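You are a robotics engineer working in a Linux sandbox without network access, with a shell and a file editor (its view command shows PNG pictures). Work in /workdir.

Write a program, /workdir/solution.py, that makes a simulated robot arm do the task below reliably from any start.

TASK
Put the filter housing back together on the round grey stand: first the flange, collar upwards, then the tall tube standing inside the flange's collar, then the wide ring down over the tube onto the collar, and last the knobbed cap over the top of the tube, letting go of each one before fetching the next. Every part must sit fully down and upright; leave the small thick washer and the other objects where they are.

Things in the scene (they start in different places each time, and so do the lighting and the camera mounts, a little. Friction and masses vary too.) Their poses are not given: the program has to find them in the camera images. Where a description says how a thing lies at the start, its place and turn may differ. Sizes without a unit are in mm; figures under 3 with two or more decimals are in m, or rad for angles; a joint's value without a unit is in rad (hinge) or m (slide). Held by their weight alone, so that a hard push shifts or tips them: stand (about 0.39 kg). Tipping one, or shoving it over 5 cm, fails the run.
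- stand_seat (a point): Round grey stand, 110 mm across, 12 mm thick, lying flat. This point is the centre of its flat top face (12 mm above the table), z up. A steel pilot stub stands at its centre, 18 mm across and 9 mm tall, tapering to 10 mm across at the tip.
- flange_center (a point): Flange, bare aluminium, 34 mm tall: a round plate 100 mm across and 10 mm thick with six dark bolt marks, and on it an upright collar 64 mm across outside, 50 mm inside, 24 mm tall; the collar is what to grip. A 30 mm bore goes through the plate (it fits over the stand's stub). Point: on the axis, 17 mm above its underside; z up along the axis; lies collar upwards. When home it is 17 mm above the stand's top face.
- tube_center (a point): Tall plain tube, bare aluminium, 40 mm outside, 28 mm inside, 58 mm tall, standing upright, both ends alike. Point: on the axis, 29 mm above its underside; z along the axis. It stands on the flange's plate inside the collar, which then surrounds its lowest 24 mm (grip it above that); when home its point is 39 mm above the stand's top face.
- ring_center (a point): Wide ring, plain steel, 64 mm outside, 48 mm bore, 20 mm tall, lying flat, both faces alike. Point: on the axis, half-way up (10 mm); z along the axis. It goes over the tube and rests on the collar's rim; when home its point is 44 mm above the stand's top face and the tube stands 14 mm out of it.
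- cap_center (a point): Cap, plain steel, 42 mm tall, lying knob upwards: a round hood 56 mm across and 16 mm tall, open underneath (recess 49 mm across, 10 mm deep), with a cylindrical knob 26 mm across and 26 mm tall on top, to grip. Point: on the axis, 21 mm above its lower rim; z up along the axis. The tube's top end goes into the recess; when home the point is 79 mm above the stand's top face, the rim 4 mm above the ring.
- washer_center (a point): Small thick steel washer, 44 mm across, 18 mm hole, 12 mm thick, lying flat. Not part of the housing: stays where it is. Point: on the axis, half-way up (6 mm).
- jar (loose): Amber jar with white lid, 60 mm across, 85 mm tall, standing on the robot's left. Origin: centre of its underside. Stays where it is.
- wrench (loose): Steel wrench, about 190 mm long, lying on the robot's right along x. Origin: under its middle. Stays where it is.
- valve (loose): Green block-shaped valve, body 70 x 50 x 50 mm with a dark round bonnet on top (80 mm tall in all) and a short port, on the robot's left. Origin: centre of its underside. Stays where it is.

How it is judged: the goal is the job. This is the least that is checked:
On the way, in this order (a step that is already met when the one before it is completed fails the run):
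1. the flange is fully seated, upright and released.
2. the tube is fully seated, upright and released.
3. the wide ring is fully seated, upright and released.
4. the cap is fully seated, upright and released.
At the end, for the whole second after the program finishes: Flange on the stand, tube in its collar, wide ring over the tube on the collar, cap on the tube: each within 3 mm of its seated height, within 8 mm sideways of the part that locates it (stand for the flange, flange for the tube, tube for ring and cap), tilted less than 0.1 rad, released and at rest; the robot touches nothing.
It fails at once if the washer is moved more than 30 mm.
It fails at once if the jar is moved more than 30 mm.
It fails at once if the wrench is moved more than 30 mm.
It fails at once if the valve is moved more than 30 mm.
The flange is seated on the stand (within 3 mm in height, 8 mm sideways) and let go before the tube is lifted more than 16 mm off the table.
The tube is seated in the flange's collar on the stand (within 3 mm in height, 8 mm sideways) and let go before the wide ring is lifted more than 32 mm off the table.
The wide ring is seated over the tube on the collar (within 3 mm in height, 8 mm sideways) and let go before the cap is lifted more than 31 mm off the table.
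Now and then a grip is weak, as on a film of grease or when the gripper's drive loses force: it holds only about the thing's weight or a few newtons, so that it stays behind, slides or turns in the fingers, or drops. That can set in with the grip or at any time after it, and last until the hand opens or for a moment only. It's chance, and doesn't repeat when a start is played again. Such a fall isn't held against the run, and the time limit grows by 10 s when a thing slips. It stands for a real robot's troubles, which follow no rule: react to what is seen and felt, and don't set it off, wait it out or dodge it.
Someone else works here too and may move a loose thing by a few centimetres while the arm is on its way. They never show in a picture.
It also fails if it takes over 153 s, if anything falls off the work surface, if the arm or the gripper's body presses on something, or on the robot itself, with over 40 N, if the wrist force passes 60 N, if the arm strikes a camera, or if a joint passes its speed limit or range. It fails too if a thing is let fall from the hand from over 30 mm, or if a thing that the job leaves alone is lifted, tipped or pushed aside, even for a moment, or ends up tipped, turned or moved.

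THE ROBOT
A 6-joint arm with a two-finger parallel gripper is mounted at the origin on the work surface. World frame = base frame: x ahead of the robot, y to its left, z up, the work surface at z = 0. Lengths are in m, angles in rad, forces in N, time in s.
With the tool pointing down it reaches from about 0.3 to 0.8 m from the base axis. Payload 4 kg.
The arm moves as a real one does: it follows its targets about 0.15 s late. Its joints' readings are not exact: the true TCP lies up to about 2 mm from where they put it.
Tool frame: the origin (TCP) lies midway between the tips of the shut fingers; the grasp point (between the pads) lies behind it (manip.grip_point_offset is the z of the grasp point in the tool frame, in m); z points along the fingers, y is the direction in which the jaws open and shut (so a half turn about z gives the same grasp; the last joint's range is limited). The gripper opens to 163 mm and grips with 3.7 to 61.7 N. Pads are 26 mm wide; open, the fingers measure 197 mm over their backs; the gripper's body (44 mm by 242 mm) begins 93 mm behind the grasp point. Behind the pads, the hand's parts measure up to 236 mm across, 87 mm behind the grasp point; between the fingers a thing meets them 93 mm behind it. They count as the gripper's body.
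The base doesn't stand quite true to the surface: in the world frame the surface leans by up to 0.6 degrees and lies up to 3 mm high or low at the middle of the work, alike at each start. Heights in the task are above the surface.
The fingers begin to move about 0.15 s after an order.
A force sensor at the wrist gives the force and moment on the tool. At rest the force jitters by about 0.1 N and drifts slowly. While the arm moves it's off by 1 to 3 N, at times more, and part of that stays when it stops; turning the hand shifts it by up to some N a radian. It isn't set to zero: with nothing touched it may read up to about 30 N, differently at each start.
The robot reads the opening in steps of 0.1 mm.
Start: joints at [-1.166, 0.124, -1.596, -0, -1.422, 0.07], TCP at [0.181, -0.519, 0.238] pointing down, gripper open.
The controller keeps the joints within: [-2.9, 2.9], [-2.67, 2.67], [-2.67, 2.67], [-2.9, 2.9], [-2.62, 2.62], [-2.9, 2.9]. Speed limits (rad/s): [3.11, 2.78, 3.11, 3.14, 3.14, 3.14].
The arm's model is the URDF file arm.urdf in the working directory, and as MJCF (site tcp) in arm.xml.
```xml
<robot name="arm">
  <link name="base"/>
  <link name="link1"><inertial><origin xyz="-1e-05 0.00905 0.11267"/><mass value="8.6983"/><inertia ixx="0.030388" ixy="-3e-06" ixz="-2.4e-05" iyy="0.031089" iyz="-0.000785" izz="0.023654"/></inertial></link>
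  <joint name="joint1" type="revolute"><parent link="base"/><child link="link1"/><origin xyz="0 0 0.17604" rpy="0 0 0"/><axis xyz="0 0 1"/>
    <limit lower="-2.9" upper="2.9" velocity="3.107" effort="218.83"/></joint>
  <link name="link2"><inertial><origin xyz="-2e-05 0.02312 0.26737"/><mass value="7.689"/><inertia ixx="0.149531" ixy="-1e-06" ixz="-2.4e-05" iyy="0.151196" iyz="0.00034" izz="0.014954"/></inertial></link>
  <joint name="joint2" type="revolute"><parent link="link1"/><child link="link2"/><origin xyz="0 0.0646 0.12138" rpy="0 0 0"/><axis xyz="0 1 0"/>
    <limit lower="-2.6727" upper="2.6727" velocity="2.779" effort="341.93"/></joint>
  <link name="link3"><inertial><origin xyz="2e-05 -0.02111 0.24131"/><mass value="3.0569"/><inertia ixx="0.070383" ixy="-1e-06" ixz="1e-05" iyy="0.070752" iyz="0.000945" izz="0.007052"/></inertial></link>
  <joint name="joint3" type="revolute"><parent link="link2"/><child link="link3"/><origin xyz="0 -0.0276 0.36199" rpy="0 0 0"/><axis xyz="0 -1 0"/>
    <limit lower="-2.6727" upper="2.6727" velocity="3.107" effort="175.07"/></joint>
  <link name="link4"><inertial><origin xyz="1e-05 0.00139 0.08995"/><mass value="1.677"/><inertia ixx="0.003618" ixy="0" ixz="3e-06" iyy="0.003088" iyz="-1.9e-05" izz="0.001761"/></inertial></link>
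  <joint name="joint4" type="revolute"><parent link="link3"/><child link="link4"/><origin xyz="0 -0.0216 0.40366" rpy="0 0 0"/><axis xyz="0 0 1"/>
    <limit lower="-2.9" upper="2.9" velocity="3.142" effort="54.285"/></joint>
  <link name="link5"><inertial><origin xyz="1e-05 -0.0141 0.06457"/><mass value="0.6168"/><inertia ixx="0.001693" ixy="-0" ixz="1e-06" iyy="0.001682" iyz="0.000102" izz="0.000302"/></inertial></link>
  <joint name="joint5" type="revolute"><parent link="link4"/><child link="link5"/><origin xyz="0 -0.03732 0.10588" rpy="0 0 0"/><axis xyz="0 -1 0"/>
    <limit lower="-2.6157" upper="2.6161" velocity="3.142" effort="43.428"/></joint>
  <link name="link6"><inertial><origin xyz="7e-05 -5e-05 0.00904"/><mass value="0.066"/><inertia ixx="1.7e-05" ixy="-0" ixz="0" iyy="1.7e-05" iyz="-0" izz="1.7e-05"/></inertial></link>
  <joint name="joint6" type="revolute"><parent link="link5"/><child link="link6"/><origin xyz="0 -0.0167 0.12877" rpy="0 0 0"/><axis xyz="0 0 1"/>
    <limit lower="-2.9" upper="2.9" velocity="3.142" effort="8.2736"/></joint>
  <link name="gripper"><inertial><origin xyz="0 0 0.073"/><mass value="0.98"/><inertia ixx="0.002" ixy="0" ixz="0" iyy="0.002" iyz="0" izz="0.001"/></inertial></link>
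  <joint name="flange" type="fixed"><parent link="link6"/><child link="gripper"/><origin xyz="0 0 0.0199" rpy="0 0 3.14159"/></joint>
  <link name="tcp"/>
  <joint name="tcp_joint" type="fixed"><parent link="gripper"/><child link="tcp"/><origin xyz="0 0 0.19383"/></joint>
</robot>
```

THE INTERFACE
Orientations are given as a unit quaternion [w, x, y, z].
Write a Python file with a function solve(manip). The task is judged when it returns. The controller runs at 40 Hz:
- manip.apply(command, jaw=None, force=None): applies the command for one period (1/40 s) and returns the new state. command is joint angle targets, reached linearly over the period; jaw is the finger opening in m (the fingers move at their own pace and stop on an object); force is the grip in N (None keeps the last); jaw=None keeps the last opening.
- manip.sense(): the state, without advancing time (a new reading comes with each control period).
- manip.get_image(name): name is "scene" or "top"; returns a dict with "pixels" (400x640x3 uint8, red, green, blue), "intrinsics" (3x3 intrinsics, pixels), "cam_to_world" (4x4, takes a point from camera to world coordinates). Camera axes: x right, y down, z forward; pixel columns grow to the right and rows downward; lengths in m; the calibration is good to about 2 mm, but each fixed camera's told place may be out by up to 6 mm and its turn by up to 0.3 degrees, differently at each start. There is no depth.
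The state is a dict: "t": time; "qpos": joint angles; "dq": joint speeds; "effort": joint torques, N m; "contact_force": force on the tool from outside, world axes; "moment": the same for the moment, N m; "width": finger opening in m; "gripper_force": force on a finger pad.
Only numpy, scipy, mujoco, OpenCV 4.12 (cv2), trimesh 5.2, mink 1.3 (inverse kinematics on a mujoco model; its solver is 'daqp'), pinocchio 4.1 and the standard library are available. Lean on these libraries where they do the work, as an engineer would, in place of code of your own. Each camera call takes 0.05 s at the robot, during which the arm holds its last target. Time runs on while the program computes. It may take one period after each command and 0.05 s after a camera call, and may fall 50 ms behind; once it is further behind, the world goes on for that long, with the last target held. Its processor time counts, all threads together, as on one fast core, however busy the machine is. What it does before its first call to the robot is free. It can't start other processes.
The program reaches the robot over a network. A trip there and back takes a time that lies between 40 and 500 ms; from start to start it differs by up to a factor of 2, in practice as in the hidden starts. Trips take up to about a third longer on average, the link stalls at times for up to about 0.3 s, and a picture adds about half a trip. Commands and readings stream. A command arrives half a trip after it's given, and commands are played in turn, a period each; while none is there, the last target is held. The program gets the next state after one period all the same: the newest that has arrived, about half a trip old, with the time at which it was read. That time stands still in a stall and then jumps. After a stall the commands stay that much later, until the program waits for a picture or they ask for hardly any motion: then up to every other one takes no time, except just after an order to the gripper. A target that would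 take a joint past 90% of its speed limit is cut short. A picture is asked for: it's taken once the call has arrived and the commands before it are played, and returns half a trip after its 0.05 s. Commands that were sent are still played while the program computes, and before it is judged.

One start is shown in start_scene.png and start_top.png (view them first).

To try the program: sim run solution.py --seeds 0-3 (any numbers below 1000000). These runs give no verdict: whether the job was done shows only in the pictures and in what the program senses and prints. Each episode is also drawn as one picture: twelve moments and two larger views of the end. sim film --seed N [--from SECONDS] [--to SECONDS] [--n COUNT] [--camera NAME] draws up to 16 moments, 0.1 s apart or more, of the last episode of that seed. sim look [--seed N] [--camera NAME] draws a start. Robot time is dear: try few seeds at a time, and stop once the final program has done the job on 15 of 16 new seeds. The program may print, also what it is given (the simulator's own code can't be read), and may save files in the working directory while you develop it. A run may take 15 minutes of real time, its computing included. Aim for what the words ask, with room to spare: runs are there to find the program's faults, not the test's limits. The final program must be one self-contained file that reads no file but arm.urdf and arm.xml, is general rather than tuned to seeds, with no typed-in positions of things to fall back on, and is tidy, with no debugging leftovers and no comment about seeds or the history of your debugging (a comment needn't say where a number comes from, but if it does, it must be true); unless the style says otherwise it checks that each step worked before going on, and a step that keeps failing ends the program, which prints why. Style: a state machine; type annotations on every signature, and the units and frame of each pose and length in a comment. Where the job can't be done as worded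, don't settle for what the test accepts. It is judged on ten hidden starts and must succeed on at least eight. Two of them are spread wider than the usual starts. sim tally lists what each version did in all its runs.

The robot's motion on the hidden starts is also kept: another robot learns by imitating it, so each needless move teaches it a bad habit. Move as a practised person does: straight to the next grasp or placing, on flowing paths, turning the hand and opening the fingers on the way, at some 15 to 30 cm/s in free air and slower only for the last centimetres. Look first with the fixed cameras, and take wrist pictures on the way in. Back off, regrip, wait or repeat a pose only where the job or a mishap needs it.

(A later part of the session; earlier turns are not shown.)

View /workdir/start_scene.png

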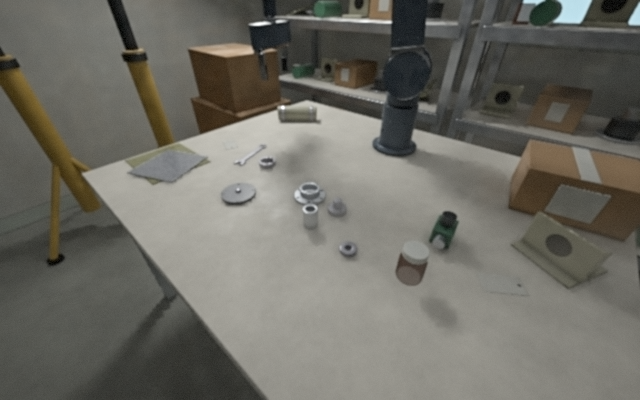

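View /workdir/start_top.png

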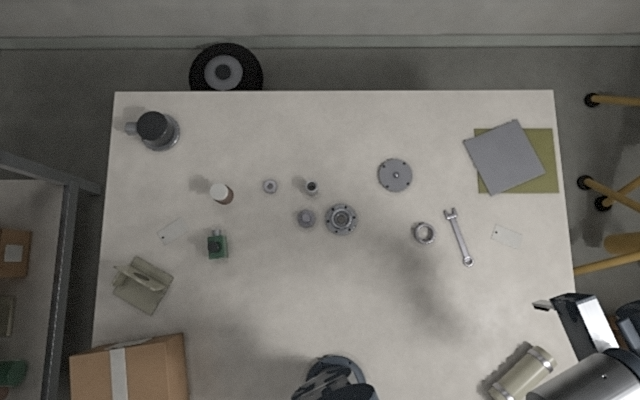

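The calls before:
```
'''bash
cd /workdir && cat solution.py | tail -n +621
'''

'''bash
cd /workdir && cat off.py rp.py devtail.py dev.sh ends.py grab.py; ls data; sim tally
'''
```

```text
                cv2.fillConvexPoly(hidden, camera.outline(column.points()), 1)
        self.visible = 1 - (cv2.dilate(hidden, np.ones((3, 3), np.uint8)) | picture.robot)
        self.detail = picture.detail * self.visible

    def shifts(self, offsets: Array) -> Array:
        """The moves in the image (pixels) that go with offsets (m)."""
        return self.camera.project(self.middle + offsets) - self.camera.project(self.middle)

    def in_view(self, offset: Array) -> Array:
        """Which of its pixels nothing hides, at an offset (m)."""
        return sample(self.visible, (self.pixels + self.shifts(offset))[None], cv2.INTER_NEAREST)[0] > 0

    def scores(self, offsets: Array, use: Array | slice = slice(None)) -> Array:
        """The share of the picture's detail in the pixels `use` that the shape explains, at offsets (m)."""
        patterns = self.patterns[use].astype(float)
        gram = patterns.T @ patterns + 0.02 * np.eye(patterns.shape[1])
        basis = np.linalg.solve(np.linalg.cholesky(gram), patterns.T).astype(np.float32)
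        pixels = self.pixels[use].astype(np.float32) + self.shifts(offsets).astype(np.float32)[:, None]
        seen = sample(self.detail, pixels, cv2.INTER_CUBIC if len(offsets) < 200 else cv2.INTER_LINEAR)
        return ((seen @ basis.T) ** 2).sum(1) / ((seen ** 2).sum(1) + len(patterns) * self.floor ** 2)


@dataclass(frozen=True)
class Match:
    """Where a shape was found."""

    place: Array  # m
    axis: Array  # unit vector from its underside to its top
    score: float  # 0 to 1, the share of the detail there that it explains
    views: int  # number of pictures that show enough of it


def best_of(matches: Iterable[Match]) -> Match:
    """The best match. One that a camera misses is marked down, and so is a tipped shape, which has
    more patterns to explain things with."""
    return max(matches, key=lambda match: match.score * match.views * (1.0 if match.axis[2] > STANDING else 0.85))


def fit(pictures: list[Picture], shape: Shape, guess: Array, offsets: Array,
        others: Iterable[Column] = (), axis: Array = UP) -> Match:
    """Finds a shape at one of the `offsets` (m) from a guess (m), and refines that on the level."""
    templates = [Template(picture, shape, guess, axis, others) for picture in pictures]
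    best = offsets[np.argmax(sum(template.scores(offsets) for template in templates))]
    if np.linalg.norm(best) > 0.015:
        return fit(pictures, shape, guess + best, square_grid(0.004, 0.002), others, axis)
    usable = [(template, use) for template in templates
              if (use := template.in_view(best))[template.inside].mean() > 0.3]
    if not usable:
        return Match(guess, axis, 0.0, 0)
    for grid in (square_grid(0.003, 0.001), square_grid(0.0008, 0.0002)):
        scores = np.mean([template.scores(best + grid, use) for template, use in usable], axis=0)
        best = best + grid[np.argmax(scores)]
    return Match(guess + best, axis, float(scores.max()), len(usable))


def leftover(picture: Picture, shape: Shape, place: Array) -> Picture:
    """The picture without the detail that a shape standing at a place (m) explains.

    Fits to it favour strong detail, so that traces of what was taken away do not pass for a part.
    """
    pixels, patterns, _ = render(picture.camera, shape, place, UP)
    cols, rows = np.clip(pixels, 0, np.array(picture.detail.shape[::-1]) - 1).T
    patterns = patterns * (picture.robot[rows, cols] == 0)[:, None]
    gram = patterns.T @ patterns + 0.02 * np.eye(patterns.shape[1])
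    rest = copy.copy(picture)
    rest.detail, rest.floor = picture.detail.copy(), 0.07
    rest.detail[rows, cols] -= patterns @ np.linalg.solve(gram, patterns.T @ picture.detail[rows, cols])
    return rest


def fit_tilted(pictures: list[Picture], shape: Shape, guess: Array, tilt: float, others: list[Column]) -> Match:
    """Finds a shape that is near a place (m) and is tilted by `tilt` (rad), any way round."""
    axes = np.sin(tilt) * heading(np.radians(np.arange(0, 360, 30))) + np.cos(tilt) * UP
    offsets = square_grid(0.003 + 0.15 * shape.height, 0.002)
    return best_of(fit(pictures, shape, guess, offsets, others, axis) for axis in axes)


def refine_tilt(pictures: list[Picture], shape: Shape, match: Match, others: list[Column]) -> Match:
    """Improves a match by letting the shape rise and tilt, as it does when it rests on something."""
    for size in (1.0, 1.0, 0.5, 0.25):
        for rise, turn in ((0.004, 0 * UP), (0, 0.14 * heading(0.0)), (0, 0.14 * heading(np.pi / 2))):
            middle, options = match.place + shape.height / 2 * match.axis, [match]
            for change in (-size, size):
                axis = Rotation.from_rotvec(change * turn).apply(match.axis)
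                place = middle + change * rise * UP - shape.height / 2 * axis
                options.append(fit(pictures, shape, place, np.zeros((1, 3)), others, axis))
            match = best_of(options)
    return match


def peaks(votes: Array, count: int) -> list[Array]:
    """The places (m) of the highest local maxima of a map."""
    rows, cols = np.nonzero((votes == cv2.dilate(votes, np.ones((9, 9), np.uint8))) & (votes > 0))
    order = np.argsort(-votes[rows, cols])[:count]
    return list(MAP[rows[order], cols[order]])


def free_map(columns: Iterable[Column], gap: float) -> Array:
    """1 on the map where a point is further than `gap` (m) from all the columns, else 0."""
    free = np.ones(MAP.shape[:2], np.uint8)
    for column in columns:
        row, col = np.round((column.base - MAP[0, 0])[:2] / MAP_STEP).astype(int)
        cv2.circle(free, (col, row), max(int((column.radius + gap) / MAP_STEP), 1), 0, -1)
    return free


def rim_votes(top: Picture, shape: Shape) -> Array:
    """A map of how well the edges in an overhead picture follow the rims of a shape standing there."""
    votes = np.zeros(MAP.shape[:2], np.float32)
    for outer, bore, _, height in shape.solids:
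        pixels = top.camera.project(MAP + height * UP)
        level = cv2.GaussianBlur(np.log(sample(top.grey, pixels) + 20), (0, 0), 0.4)
        edge = (cv2.Scharr(level, -1, 0, 1) + 1j * cv2.Scharr(level, -1, 1, 0)) / 32
        edge = edge ** 2 / ((np.abs(edge) + 1e-6) * (np.abs(edge) + 0.03)) * (sample(top.robot, pixels) == 0)
        ticks = np.arange(-int(outer / MAP_STEP) - 2, int(outer / MAP_STEP) + 3) * MAP_STEP
        spoke = ticks[:, None] + 1j * ticks
        rims = sum(np.maximum(0, 1 - np.abs(np.abs(spoke) - rim) / MAP_STEP) for rim in (outer, bore) if rim > 0.008)
        kernel = rims * np.exp(2j * np.angle(spoke))
        votes += cv2.filter2D(edge.real, -1, kernel.real) + cv2.filter2D(edge.imag, -1, kernel.imag)
    return votes


def mark_strength(top: Picture, shape: Shape, place: Array) -> float:
    """How plainly an overhead picture shows a shape's dark marks at a place (m): 0 to about 0.7."""
    count, circle = shape.marks
    if not count:
        return 0.0
    ring = place + shape.solids[0][3] * UP + circle * heading(np.linspace(0, 2 * np.pi, 120, endpoint=False))
    pixels = top.camera.project(ring)[None]
    dark = np.log((sample(cv2.dilate(top.grey, np.ones((3, 3), np.uint8)), pixels) + 20) / (sample(top.grey, pixels) + 20))
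    return float(np.sort(dark.reshape(count, -1), axis=0)[1].max() - np.median(dark))


def likely_places(top: Picture, shape: Shape, others: list[Column], count: int) -> list[Array]:
    """Places (m) on the table, clear of the others, where an upright shape may stand."""
    return peaks(rim_votes(top, shape) * free_map(others, 0.6 * shape.radius), count)


def find_marked(top: Picture, shape: Shape, others: list[Column]) -> Match:
    """Finds the stand or the flange on the table, in an overhead picture."""
    matches = [fit([top], shape, guess, square_grid(0.006, 0.002), others)
               for guess in likely_places(top, shape, others, 4)]
    return max(matches, key=lambda match: match.score + 2 * mark_strength(top, shape, match.place))


def find_together(top: Picture, scene: Picture, shapes: list[Shape], others: list[Column]) -> list[Match]:
    """Finds upright shapes on the table: the best fits overall that do not overlap one another."""
    options = [[fit([top, scene], shape, guess, square_grid(0.008, 0.002), others)
                for guess in likely_places(top, shape, others, 7)] for shape in shapes]
    options = [sorted(matches, key=lambda match: -match.score)[:4] for matches in options]
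    choices = sorted(itertools.product(*options), key=lambda choice: -sum(match.score for match in choice))
    for choice in choices:
        if all(flat_distance(a.place, b.place) > 0.8 * (shape_a.radius + shape_b.radius)
               for (a, shape_a), (b, shape_b) in itertools.combinations(zip(choice, shapes), 2)):
            return list(choice)
    raise Failure("the parts cannot be told apart")


def changed_places(before: Picture, now: Picture, others: list[Column], count: int) -> list[Array]:
    """Places (m) on the table, clear of the others, where an overhead picture shows something new."""
    new = np.minimum(np.abs(now.detail), np.abs(now.detail - before.detail)) * (now.robot == 0)
    level = sample(np.minimum(new, 0.3), now.camera.project(MAP + 0.02 * UP)) * free_map(others, 0.006)
    return peaks(cv2.GaussianBlur(level, (0, 0), 6) * (MAP_REACH < 0.85), count)


def find_fallen(pictures: list[Picture], shape: Shape, site: Array, others: list[Column]) -> Match:
    """Finds a shape lying on its side near a place (m) on the table."""
    (wide, _, _, shoulder), (narrow, _, _, end) = shape.solids[0], shape.solids[-1]
    droop = np.arctan2(wide - narrow, end - shoulder)  # a narrow top end sinks to the table
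    middle_height = wide * np.cos(droop) + (shoulder - shape.height / 2) * np.sin(droop)

    def attempt(middle: Array, angle: float, reach: float) -> Match:
        axis = np.cos(droop) * heading(angle) - np.sin(droop) * UP
        place = np.array([*middle[:2], middle_height]) - shape.height / 2 * axis
        return fit(pictures, shape, place, square_grid(reach, 0.003), others, axis)

    best = best_of(attempt(site, angle, 0.024) for angle in np.radians(np.arange(0, 360 if droop else 180, 20)))
    for change in np.radians([10, 5, 2.5]):
        middle = best.place + shape.height / 2 * best.axis
        best = best_of([best, *(attempt(middle, bearing(best.axis) + side * change, 0.003) for side in (-1, 1))])
    return best


def tint_map(picture: Picture, channel: int, height: float) -> Array:
    """A map, at a height (m) on the robot's left, of how far one colour channel exceeds the others."""
    rgb = sample(picture.rgb, picture.camera.project(MAP + height * UP)).astype(np.float32)
    colour = np.log(cv2.GaussianBlur(rgb, (0, 0), 1.5) + 8)
    colour -= np.median(colour[::4, ::4], axis=(0, 1))
    excess = colour[..., channel] - np.delete(colour, channel, axis=2).max(2)
    return np.maximum(excess, 0) * (MAP[..., 1] > 0)


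def find_jar_and_valve(top: Picture, scene: Picture) -> list[Column]:
    """The room taken by the amber jar and by the green valve with its port."""
    jar, valve = (peaks(np.prod([cv2.GaussianBlur(tint_map(picture, channel, height), (0, 0), 7)
                                 for picture in (top, scene)], axis=0), 1)
                  for channel, height in ((0, 0.030), (1, 0.040)))
    if not jar or not valve:
        raise Failure("the jar or the valve is not to be seen")
    jar = fit([top], Shape(((0.030, 0, 0, 0.085),)), jar[0], square_grid(0.020, 0.002))
    return [Column(jar.place, 0.033, 0.085), Column(valve[0], 0.052, 0.080)]


def find_wrench(top: Picture, others: list[Column]) -> list[Column]:
    """The room taken by the wrench: the one long thin streak in an overhead picture."""
    level = np.log(sample(top.grey, top.camera.project(MAP)) + 20)
    block = np.ones((9, 9), np.uint8)
    streak = cv2.morphologyEx(level, cv2.MORPH_CLOSE, block) - cv2.morphologyEx(level, cv2.MORPH_OPEN, block)
    streak = cv2.blur(np.minimum(streak, 0.3), (3, 3)) * free_map(others, 0.012)
    half, best = 0.085, (0.0, np.zeros(3), 0.0)
    reach = round(half / MAP_STEP)
    for angle in np.radians(np.arange(-60, 61, 7.5)):
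        line = np.zeros((2 * reach + 1, 2 * reach + 1), np.float32)
        end = np.round(reach * heading(angle)[1::-1]).astype(int)
        cv2.line(line, reach - end, reach + end, 1)
        votes = cv2.filter2D(streak, -1, line / line.sum(), borderType=cv2.BORDER_CONSTANT)
        if votes.max() > best[0]:
            best = (votes.max(), peaks(votes, 1)[0], angle)
    return [Column(best[1] + along * heading(best[2]), 0.018, 0.010) for along in np.linspace(-half, half, 9)]


# ---------------------------------------------------------------------------- planning


def hand_hull(width: float) -> Array:
    """Points (m, tool frame) on the outside of the hand, with the fingers `width` (m) apart."""
    across = [side * (width / 2 + out) for side in (-1, 1) for out in (0, FINGER_THICKNESS)]
    fingers = itertools.product((-FINGER_HALF_WIDTH, 0, FINGER_HALF_WIDTH), across, (0, -0.05))
    body = itertools.product(BODY_BOX[0], np.linspace(*BODY_BOX[1], 9), (-BODY_CLEAR, -0.15))
    return np.array([*fingers, *body])


def clearance(path: Array, hull: Array, obstacles: list[Column], headroom: float) -> Array:
    """The sideways gap (m) between the obstacles and points (m, tool frame) at each pose of a path.

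    What passes over an obstacle by `headroom` (m) is clear of it.
    """
    points = path[:, None, :3] + hull @ tool_rotations(path[:, 3:]).transpose(0, 2, 1)
    gaps = np.full(points.shape[:2], 1.0)
    for column in obstacles:
        low = points[..., 2] < column.top + headroom
        gaps[low] = np.minimum(gaps[low], flat_distance(points[low], column.base) - column.radius)
    return gaps.min(1)


def crowding(path: Array, width: float, obstacles: list[Column]) -> Array:
    """A cost for each pose of a path that grows as the hand, `width` (m) open, nears an obstacle."""
    return (np.maximum(0.022 - clearance(path, hand_hull(width), obstacles, 0.005), 0) / 0.007) ** 2


def choose_yaw(place: Array, width: float, obstacles: list[Column], eye: Array, now: Pose) -> float:
    """The yaw (rad) for the TCP at a place (m), with the fingers `width` (m) apart.

    It keeps them clear of obstacles, leaves the camera at `eye` (m) a view between them, and turns
    the wrist little from `now`.
    """
    turns = np.radians(np.arange(-135, 136, 5))
    yaws = bearing(place) + turns
    blocking = np.maximum(np.abs(np.sin(yaws - bearing(eye - place))) - 0.35, 0)
    turning = np.abs(turns - now.wrist_turn()) + np.abs(yaws - now.yaw) + np.abs(turns)
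    poses = np.array([Pose(place, yaw).row() for yaw in yaws])
    return float(yaws[np.argmin(crowding(poses, width, obstacles) + 3 * blocking ** 2 + 0.1 * turning)])


def plan_arc(start: Pose, rise: float, goal: Pose, hull: Array, obstacles: list[Column]) -> tuple[Array, Array]:
    """The lowest arc to `goal` that keeps a hull (m, tool frame) clear of the obstacles.
< truncated lines 267-582 >
...he held part is at a place (m)."""
        return Pose(place - tool_rotations(np.array([yaw, lean])) @ self.held, yaw, lean)

    def over_stack(self, yaw: float, height: float) -> Pose:
        """The pose of that yaw (rad) that holds the part over its seat, at a height (m)."""
        return self.holding_at(self.things[self.step.onto].place * [1, 1, 0] + self.nudge + height * UP, yaw)

    def next_step(self) -> State:
        """Goes on after a part is on the stack."""
        if self.step is STEPS[-1]:
            return State.FINISH
        self.index += 1
        return State.APPROACH

    # ---- the states

    def survey(self) -> State:
        """Finds everything, and brings the two cameras into agreement."""
        top, scene = self.first_look
        self.clutter = find_jar_and_valve(top, scene)
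        for name, slack in (("stand", 0.028), ("flange", 0.012)):
            self.add_thing(name, find_marked(top, SHAPES[name], self.obstacles()), slack, 0.15)
        names = ["tube", "ring", "cap", "washer"]
        matches = find_together(top, scene, [SHAPES[name] for name in names], self.obstacles())
        for name, match in zip(names, matches):
            self.add_thing(name, match, 0.002, 0.4)
        self.clutter += find_wrench(top, self.obstacles())
        return State.APPROACH

    def approach(self) -> State:
        """Goes above the part and looks whether someone has moved it meanwhile."""
        step, thing, shape = self.step, self.things[self.step.part], SHAPES[self.step.part]
        jaw = step.width + JAW_ROOM
        yaw = choose_yaw(thing.place + step.grip * UP, jaw, self.obstacles(step.part),
                         self.cameras["scene"].eye, self.arm.target)
        self.travel(Pose(thing.place + (shape.height + HOVER) * UP, yaw), jaw)
        picture = self.look("scene")
        if not self.index:
            self.calibration.add_hand(picture, 0.8)
            self.recalibrate()
        self.refit(step.part)
        match = self.track(picture, shape, thing.place, self.obstacles(step.part))
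        if match.views and match.score < self.SEEN:
            return self.mishap("it is no longer where it was", State.SEARCH)
        self.in_sight = match.views > 0
        moved = flat_distance(match.place, thing.place) > 0.006
        if moved:
            self.report("it has been moved")
        if moved or (self.in_sight and not thing.pictures):
            thing.place, thing.pictures = match.place, [picture]
        return State.REACH

    def reach(self) -> State:
        """Brings the open fingers down around the part, lining up with it first."""
        step, arm, start = self.step, self.arm, self.arm.target
        grip = self.things[step.part].place + step.grip * UP
        goal, miss = Pose(grip, start.yaw), float(flat_distance(grip, start.position))
        jaw, others = step.width + JAW_ROOM, self.obstacles(step.part)
        if miss > 0.008 and crowding(goal.row()[None], jaw, others)[0] > 1:
            goal = Pose(grip, choose_yaw(grip, jaw, others, self.cameras["scene"].eye, start))
        t = np.linspace(0, 1, 60)
        path = start.row() + np.outer(ease(t / min(0.35 + 10 * miss, 0.7)), goal.row() - start.row())
        path[:, 2] = start.position[2] + (grip[2] - start.position[2]) * t ** (1 + 100 * miss)
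        unloaded = arm.wrench()[2]
        speed = NEAR_SPEED if self.in_sight else NEAR_SPEED / 5
        if not arm.follow(path, speed, trouble=lambda: arm.wrench()[2] - unloaded > 2 * TOUCH):
            arm.move(arm.target.at_height(start.position[2]), NEAR_SPEED)
            return self.mishap("the fingers met something on the way down", State.SEARCH)
        return State.GRIP

    def grip(self) -> State:
        """Closes the fingers. Meanwhile the cameras look at the hand and at the stack."""
        step, thing, arm = self.step, self.things[self.step.part], self.arm
        self.close_on(step.width)
        arm.settle(0.002)
        pictures = [self.look("top"), self.look("scene")]
        for picture in pictures:
            self.calibration.add_hand(picture, 0.4)
        self.recalibrate()
        self.refit(step.part)
        if not self.index:
            self.refit("stand")
            self.check_stack(pictures, 0.004)
        if self.checked < self.index and not self.seen_home(STEPS[self.index - 1], pictures):
            self.let_go()
            self.index -= 1
            return self.mishap("it is not to be seen on the stack", State.SEARCH)
        arm.wait(lambda: self.firm() or self.lost(), 0.8)
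        if abs(arm.state["width"] - step.width) > 0.004:
            return self.mishap(f"the fingers closed to {arm.state['width'] * 1000:.0f} mm", State.SEARCH)
        if not self.firm():
            self.let_go()
            return self.mishap("the grip is weak", State.GRIP)
        # The jaws centre the part between them, but not along the pads.
        offset = thing.place - arm.posture().tcp
        self.held = np.array([np.clip(offset @ heading(arm.target.yaw), -0.01, 0.01), 0.0, -offset[2]])
        return State.CARRY

    def carry(self) -> State:
        """Brings the part above the stack, and looks whether someone has moved that meanwhile."""
        step, arm, below = self.step, self.arm, self.below(self.step)
        others = self.obstacles(step.part, *below)
        yaw = choose_yaw(self.over_stack(0.0, step.seat).position, step.width + RELEASE_ROOM, others,
                         self.cameras["scene"].eye, arm.target)
        if not self.haul(self.over_stack(yaw, step.entry + HOVER)):
            return self.mishap("it slipped out of the fingers", State.GLANCE)
        picture = self.look("scene")
        others += columns_of(SHAPES[step.part], picture.posture.hand_points(self.held))
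        base = self.things["stand"].place
        shift = self.track(picture, self.stack_shape(step), base, others).place - base
        if np.linalg.norm(shift) > 0.008:
            self.follow_stack(shift)
            arm.move(self.over_stack(yaw, step.entry + HOVER), NEAR_SPEED)
        return State.INSERT

    def insert(self) -> State:
        """Lowers the part until it touches, and tells from the height whether it is home or caught."""
        step, arm = self.step, self.arm
        seat, entry = step.seat + self.held[2], step.entry + self.held[2]  # m, TCP heights
        touched = arm.lower(entry, seat, self.lost)
        if self.lost():
            return self.mishap("it slipped out of the fingers", State.SEARCH)
        height = arm.target.position[2]
        self.felt_home = touched and abs(height - seat) < 0.002
        # It touches early, yet is home, if it has slid down in the fingers.
        can_be_home = height - seat < SHAPES[step.part].height - step.grip
        can_be_caught = height > entry - 0.004
        if touched and can_be_home and not can_be_caught:
            return State.RELEASE
        pictures, place = [self.look("scene")], arm.posture().hand_points(self.held) * [1, 1, 0]
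        home, caught = (self.fit_on_stack(step, pictures, place + z * UP) for z in (step.seat, step.entry))
        if can_be_home and (caught.views or not touched) and home.score > max(caught.score, self.SURE):
            return State.RELEASE
        if not can_be_caught:
            return self.mishap("it does not come to rest on its seat", State.PUT_DOWN)
        self.jams += 1
        if self.jams > 3:
            return self.mishap("it will not go on", State.PUT_DOWN)
        # The moment tells on which side it rests on the rim, and so which way it is off.
        load = arm.wrench()
        self.held[2] = arm.posture().tcp[2] - step.entry
        arm.move(arm.target.at_height(height + 0.005), NEAR_SPEED)
        arm.settle(0.001)
        load = load - arm.wrench()
        moment = load[3:] + (WRIST_TO_TCP + self.held[2]) * np.cross(UP, load[:3])
        contact = heading(bearing(np.cross(UP, moment)))
        self.nudge = self.nudge + 0.004 * (-contact if step.goes_inside else contact)
        arm.move(self.over_stack(arm.target.yaw, step.entry + 0.005), NEAR_SPEED)
        self.report("it caught on the rim")
        return State.INSERT

    def release(self) -> State:
        """Lets go of the seated part."""
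        place = self.arm.posture().hand_points(self.held)
        self.things[self.step.part] = Thing(np.array([*place[:2], self.step.seat]))
        self.let_go()
        return self.next_step()

    def finish(self) -> State:
        """Lifts the hand off and checks the last part."""
        arm = self.arm
        if self.checked < len(STEPS):
            arm.move(arm.target.at_height(arm.target.position[2] + self.way_out() + 0.04), 2 * NEAR_SPEED)
            if not self.seen_home(self.step, [self.look("scene")]):
                return self.mishap("it is not to be seen on the stack", State.SEARCH)
        return State.DONE

    def glance(self) -> State:
        """Looks for the slipped part where it was picked up, without moving the arm."""
        step, last = self.step, self.things[self.step.part].place
        self.let_go()
        pictures = [self.look("top"), self.look("scene")]
        match = fit(pictures, SHAPES[step.part], last, square_grid(0.014, 0.002), self.obstacles(step.part))
        if match.score < self.SURE:
            return State.SEARCH
        self.things[step.part] = Thing(match.place, pictures)
        return State.APPROACH

    def search(self) -> State:
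        """Draws the arm back, or else aside, and finds the part wherever and however it lies."""
        step, arm = self.step, self.arm
        self.let_go()
        for angle, reach in ((bearing(arm.target.position), 0.31), (-0.9, 0.45)):
            self.travel(Pose(reach * heading(angle) + 0.17 * UP, angle), step.width + JAW_ROOM,
                        clear=step.entry + SHAPES[step.part].height + 0.005)
            arm.settle(0.003)
            pictures = [self.look("top"), self.look("scene")]
            self.check_stack(pictures, 0.003)
            match = self.find_again(pictures)
            if match.score > self.SEEN and match.views == 2:
                break
        if match.score < self.ADDED:
            raise Failure(f"the {step.part} is lost")
        self.things[step.part] = Thing(match.place, pictures, match.axis)
        centre = self.things[step.onto].place * [1, 1, 0]
        upright = match.axis[2] > np.cos(0.06)
        if upright and abs(match.place[2] - step.seat) < 0.001 and flat_distance(match.place, centre) < 0.007:
            self.report("it is home")
            self.checked = self.index + 1
            return self.next_step()
        if upright and match.place[2] < 0.003:
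            self.things[step.part] = Thing(match.place * [1, 1, 0], pictures)
            return State.APPROACH
        self.report("it lies on its side" if match.axis[2] < FALLEN else "it rests on something")
        return State.STAND_UP

    def stand_up(self) -> State:
        """Grips a part with the hand leaning towards its top, lifts it, and leans back until it is upright."""
        step, arm, thing = self.step, self.arm, self.things[self.step.part]
        shape, others = SHAPES[step.part], self.obstacles(step.part)
        radius, _, bottom, top = shape.solids[0]
        fallen = thing.axis[2] < FALLEN
        # A fallen part is gripped at its widest stretch, and any other in the usual way.
        width, along, depth = (2 * radius, (bottom + top) / 2, 0.006) if fallen else (step.width, step.grip, 0.0)
        point = thing.place + along * thing.axis
        options = []
        for axis in (thing.axis, -thing.axis)[:2 if fallen and len(shape.solids) == 1 else 1]:
            tilt = float(np.arccos(np.clip(axis[2], -1, 1)))
            turn = (bearing(axis) - bearing(point) + np.pi / 2) % np.pi - np.pi / 2
            side = 1 if heading(bearing(point) + turn) @ axis > 0 else -1
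            pose = Pose(point, bearing(point) + turn, side * min(tilt, LEAN))
            pose = replace(pose, position=point + depth * pose.rotation()[:, 2])
            options.append((crowding(pose.row()[None], width + JAW_ROOM, others)[0], pose, axis, side * tilt))
        _, pose, axis, tilt = min(options, key=lambda option: option[0])
        room = clearance(pose.row()[None], hand_hull(width), others, 0.0)[0]
        if room < 0:
            raise Failure(f"the {step.part} lies where the hand cannot get at it")
        above = pose.at_height(max(column.top for column in thing.columns(shape)) + HOVER + 0.010)
        self.travel(above, width + float(np.clip(2 * room - 0.006, 0.012, JAW_ROOM)))
        unloaded = arm.wrench()[2]
        if not arm.move(pose, NEAR_SPEED / 3, trouble=lambda: arm.wrench()[2] - unloaded > 2 * TOUCH):
            arm.move(above, NEAR_SPEED)
            return self.mishap("the fingers met something on the way down", State.SEARCH)
        self.close_on(width)
        arm.wait(lambda: self.firm() or self.lost(), 1.5)
        if not self.firm():
            self.let_go()
            arm.move(above, NEAR_SPEED)
            return self.mishap("the fingers missed it", State.SEARCH)
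        self.held = (point - along * axis - pose.position) @ pose.rotation()
        lean = float(np.clip(pose.lean - tilt, -LEAN, LEAN))
        lift = max(self.way_out(step.part, hang=self.held[2]), 0.05)
        if arm.move(pose.at_height(pose.position[2] + lift), NEAR_SPEED, trouble=self.lost):
            arm.move(replace(arm.target, lean=lean), NEAR_SPEED, trouble=self.lost)
        # What tilt is left makes it land on its rim, from where it settles by itself.
        self.held = self.held - radius * abs(np.sin(pose.lean - tilt - lean)) * UP @ arm.target.rotation()
        return State.PUT_DOWN

    def put_down(self) -> State:
        """Sets the held part on a free spot of the table and lets go."""
        step, arm, shape = self.step, self.arm, SHAPES[self.step.part]
        others = self.obstacles(step.part)
        spot = free_spot(arm.target.position, shape.radius, others)
        poses = [self.holding_at(spot, bearing(spot) + turn, arm.target.lean)
                 for turn in np.radians(np.arange(-90, 91, 15))]
        costs = crowding(np.array([pose.row() for pose in poses]), self.held_width + RELEASE_ROOM, others)
        pose = poses[np.argmin(costs + [abs(pose.yaw - arm.target.yaw) for pose in poses])]
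        floor = pose.position[2]
        if self.lost() or not self.haul(pose.at_height(floor + HOVER)):
            return self.mishap("it slipped out of the fingers", State.SEARCH)
        arm.settle(0.002)
        arm.lower(floor + 0.003, floor, self.lost)
        self.things[step.part] = Thing(spot)
        self.let_go()
        return State.APPROACH


def solve(manip: Any) -> None:
    """Does the job, or prints why it cannot."""
    try:
        Job(manip).run()
        print("The housing is together.")
    except Failure as failure:
        print(f"Stopped: {failure}")
```

```text
# offline survey check on stored start pictures
import solution as S, numpy as np, pickle, glob, time, cv2, sys
np.set_printoptions(precision=3,suppress=True,linewidth=170)
class Fake:
    def __init__(s,D): s.D=dict(D[:2])
    def sense(s): return dict(t=0,qpos=np.array([-1.166,.124,-1.596,0,-1.422,.07]),width=.163,dq=np.zeros(6))
    def get_image(s,n): return s.D[n]
if __name__=='__main__':
  R=pickle.load(open('data/R.pkl','rb')); ims=[]; of=S.Job.add_thing
  def sr(*a):
      of(*a); L.append('%2d'%(100*a[2].score))
  S.Job.add_thing=sr
  for i,f in enumerate(sorted(glob.glob('data/g_*.pkl'))):
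    L=[];j=S.Job(Fake(pickle.load(open(f,'rb')))); t=time.process_time(); j.survey(); t=time.process_time()-t
    e=[np.linalg.norm((j.things[n].place-R[i][n][4])[:2])*1e3 for n in R[i]] if i<len(R) else []
    print(i,'%.2f'%t,np.round(e),len(j.clutter),'|'.join(L))
    im=j.first_look[0].rgb.copy()
    for c in j.obstacles(): cv2.polylines(im,[j.cameras['top'].outline(c.points())],True,(255,0,0))
    ims.append(im[120:310,170:500])
  ims+=[0*ims[0]]*2
  cv2.imwrite('pics/z.png',np.vstack([np.hstack(ims[5*r:5*r+5]) for r in range(8)])[:,:,::-1])
# rebuild a Job from a log at a given time
from lv import *
import solution as S, glob, time
from off import Fake
def job_at(L,t,part):
    j=Job(Fake([p[:2] for p in L['pics'][:2]])); e=[e for e in L['ev'] if e[2]<t][-1]
    for c,p in zip(j.cameras.values(),e[5]): c.pose=p
    j.things={k:Thing(v) for k,v in e[4].items()}; j.clutter=[Column(*c) for c in e[7]]; j.index=[s.part for s in STEPS].index(part); return j
def pics(j,P): return [Picture(j.cameras[n],im['pixels'],post(s)) for n,im,s,_ in P]

# ======== development wrapper
import pickle as _pk, time as _tm, traceback as _tb
np.set_printoptions(precision=1,suppress=True,linewidth=200)
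_LOG=dict(cmd=[],pics=[],ev=[]); _J=[]
class _M:
    def __init__(s,m): s.m=m
    def sense(s): return s.m.sense()
    def apply(s,q,jaw=None,force=None):
        q,jaw,force=_hook(q,jaw,force)
        st=s.m.apply(q,jaw=jaw,force=force); _LOG['cmd'].append((np.array(q),jaw,st)); return st
    def get_image(s,n):
        im=s.m.get_image(n); _LOG['pics'].append((n,im,s.m.sense(),_J[0][1] if _J else '')); return im
def _hook(q,jaw,force): return q,jaw,force
def _wrap(n):
    f=getattr(Job,n)
    def g(self):
        _J[:]=[(self,n+' '+self.step.part)]
        _LOG['ev'].append((n,self.step.part,self.arm.state['t'],len(_LOG['cmd']),{k:v.place.copy() for k,v in self.things.items()},[c.pose.copy() for c in self.cameras.values()],self.held.copy(),list(self.clutter and [(c.base,c.radius,c.top) for c in self.clutter])))
        r=f(self)
        if n=='insert': _S.append('z%.1f x%.1f'%(1e3*(self.arm.target.position[2]-self.held[2]-self.step.seat),self.held[0]*1e3))
        return r
    setattr(Job,n,g)
for _s in State:
    if hasattr(Job,_s.name.lower()): _wrap(_s.name.lower())
_tr=Job.track
def _t(self,p,sh,pl,o):
    m=_tr(self,p,sh,pl,o); _S.append('%s %d/%d d%.1f'%(_J[0][1][:3],100*m.score,m.views,1e3*flat_distance(m.place,pl))); return m
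Job.track=_t; _S=[]
_fs=Job.fit_on_stack
def _f(self,st,p,g):
    m=_fs(self,st,p,g); _S.append('HOME %s %d/%d d%.1f'%(st.part[:2],100*m.score,m.views,1e3*flat_distance(m.place,g))); return m
Job.fit_on_stack=_f
_solve=solve
def solve(manip):
    try: _solve(_M(manip))
    except Exception: print(_tb.format_exc())
    _LOG['pics']+=[(n,manip.get_image(n),manip.sense(),'end') for n in('top','scene')]
    tag='%08d'%(abs(_LOG['pics'][0][1]['cam_to_world'][0,3])*1e8); print(' | '.join(_S)); print('log',tag)
    _pk.dump(_LOG,open('/workdir/data/r_%s.pkl'%tag,'wb'))
#!/bin/sh
cat solution.py devtail.py $2 > dev.py; sim run dev.py --seeds $1 | sed 's/(forces smoothed.*limit)//' | grep -v "printed:\|drawn, pic"
from lv import *
tiles=[]
for tag in sys.argv[1:]:
    L=load(tag); n,im,s,_=L['pics'][-1]; e=L['ev'][-1]; c=Camera(im,.5,0); c.pose=e[5][1]; p=e[4]['stand']+.055*UP; W=int(.15*c.scale(p))|1
    z=cv2.resize(cv2.getRectSubPix(im['pixels'],(W,W),tuple(np.round(c.project(p)))),(300,300),interpolation=cv2.INTER_CUBIC); cv2.putText(z,tag,(2,12),0,.45,(255,255,0)); tiles.append(z)
tiles+=[0*z]*(-len(tiles)%4)
cv2.imwrite('pics/z.png',np.vstack([np.hstack(tiles[r:r+4]) for r in range(0,len(tiles),4)])[:,:,::-1])
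import numpy as np, pickle, time, os
def solve(manip):
    out=[(n,manip.get_image(n)) for n in ("top","scene")]
    pickle.dump(out,open('/workdir/data/g_%d.pkl'%(time.time()*1000),'wb'))
C.pkl
R.pkl
c_1799221691612.pkl
c_1799222408197.pkl
c_1799222410482.pkl
c_1799222410586.pkl
feat.pkl
g_1799221546928.pkl
g_1799221547009.pkl
g_1799221561114.pkl
g_1799221561147.pkl
g_1799221561151.pkl
g_1799221561210.pkl
g_1799221566217.pkl
g_1799221566581.pkl
g_1799221566602.pkl
g_1799221566605.pkl
g_1799221570821.pkl
g_1799221570905.pkl
g_1799221794324.pkl
g_1799221794513.pkl
g_1799221794550.pkl
g_1799221794630.pkl
g_1799221798238.pkl
g_1799221798303.pkl
g_1799221798323.pkl
g_1799221801630.pkl
g_1799221801981.pkl
g_1799221801983.pkl
g_1799221802032.pkl
g_1799221805247.pkl
g_1799221805325.pkl
g_1799221805730.pkl
g_1799221805737.pkl
g_1799221809031.pkl
g_1799221809414.pkl
g_1799221809432.pkl
g_1799221809452.pkl
g_1799221813101.pkl
g_1799221813374.pkl
g_1799221813395.pkl
g_1799221816803.pkl
g_1799221816844.pkl
g_1799221816949.pkl
g_1799221817262.pkl
r_35723600.pkl
r_36052855.pkl
r_36160379.pkl
r_36399240.pkl
r_36636118.pkl
r_36754907.pkl
r_36793519.pkl
r_37043160.pkl
r_37044356.pkl
r_37092049.pkl
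r_37198699.pkl
r_37537739.pkl
r_37791715.pkl
r_38007804.pkl
r_38107076.pkl
r_38502195.pkl
r_38762413.pkl
r_39245775.pkl
r_39401337.pkl
r_39485242.pkl
r_39739225.pkl
r_39761180.pkl
version 1, grab.py: 12 runs, on seeds 0-11; peak wrist force 0 N, highest fall 0 mm, largest shift of a thing to be left alone 0 mm
version 2, cal.py: 1 runs, on seeds 0; peak wrist force 43 N, highest fall 0 mm, largest shift of a thing to be left alone 0 mm
version 3, grab.py: 28 runs, on seeds 12-39; peak wrist force 0 N, highest fall 0 mm, largest shift of a thing to be left alone 0 mm
version 4, cal2.py: 3 runs, on seeds 1-3; peak wrist force 15 N, highest fall 0 mm, largest shift of a thing to be left alone 0 mm
version 5, dev.py: 4 runs, on seeds 0-3; peak wrist force 16 N, highest fall 0 mm, largest shift of a thing to be left alone 0 mm
version 6, dev.py: 4 runs, on seeds 0-3; peak wrist force 28 N, highest fall 0 mm, largest shift of a thing to be left alone 0 mm
version 7, dev.py: 2 runs, on seeds 4-5; peak wrist force 20 N, highest fall 43 mm, largest shift of a thing to be left alone 0 mm
version 8, dev.py: 3 runs, on seeds 6-8; peak wrist force 19 N, highest fall 71 mm, largest shift of a thing to be left alone 0 mm
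version 9, dev.py: 4 runs, on seeds 7-10; peak wrist force 27 N, highest fall 101 mm, largest shift of a thing to be left alone 0 mm
version 10, dev.py: 3 runs, on seeds 11-13; peak wrist force 25 N, highest fall 5 mm, largest shift of a thing to be left alone 0 mm
version 11, dev.py: 8 runs, on seeds 100-107; peak wrist force 27 N, highest fall 0 mm, largest shift of a thing to be left alone 0 mm
The program as it stands hasn't run.
```

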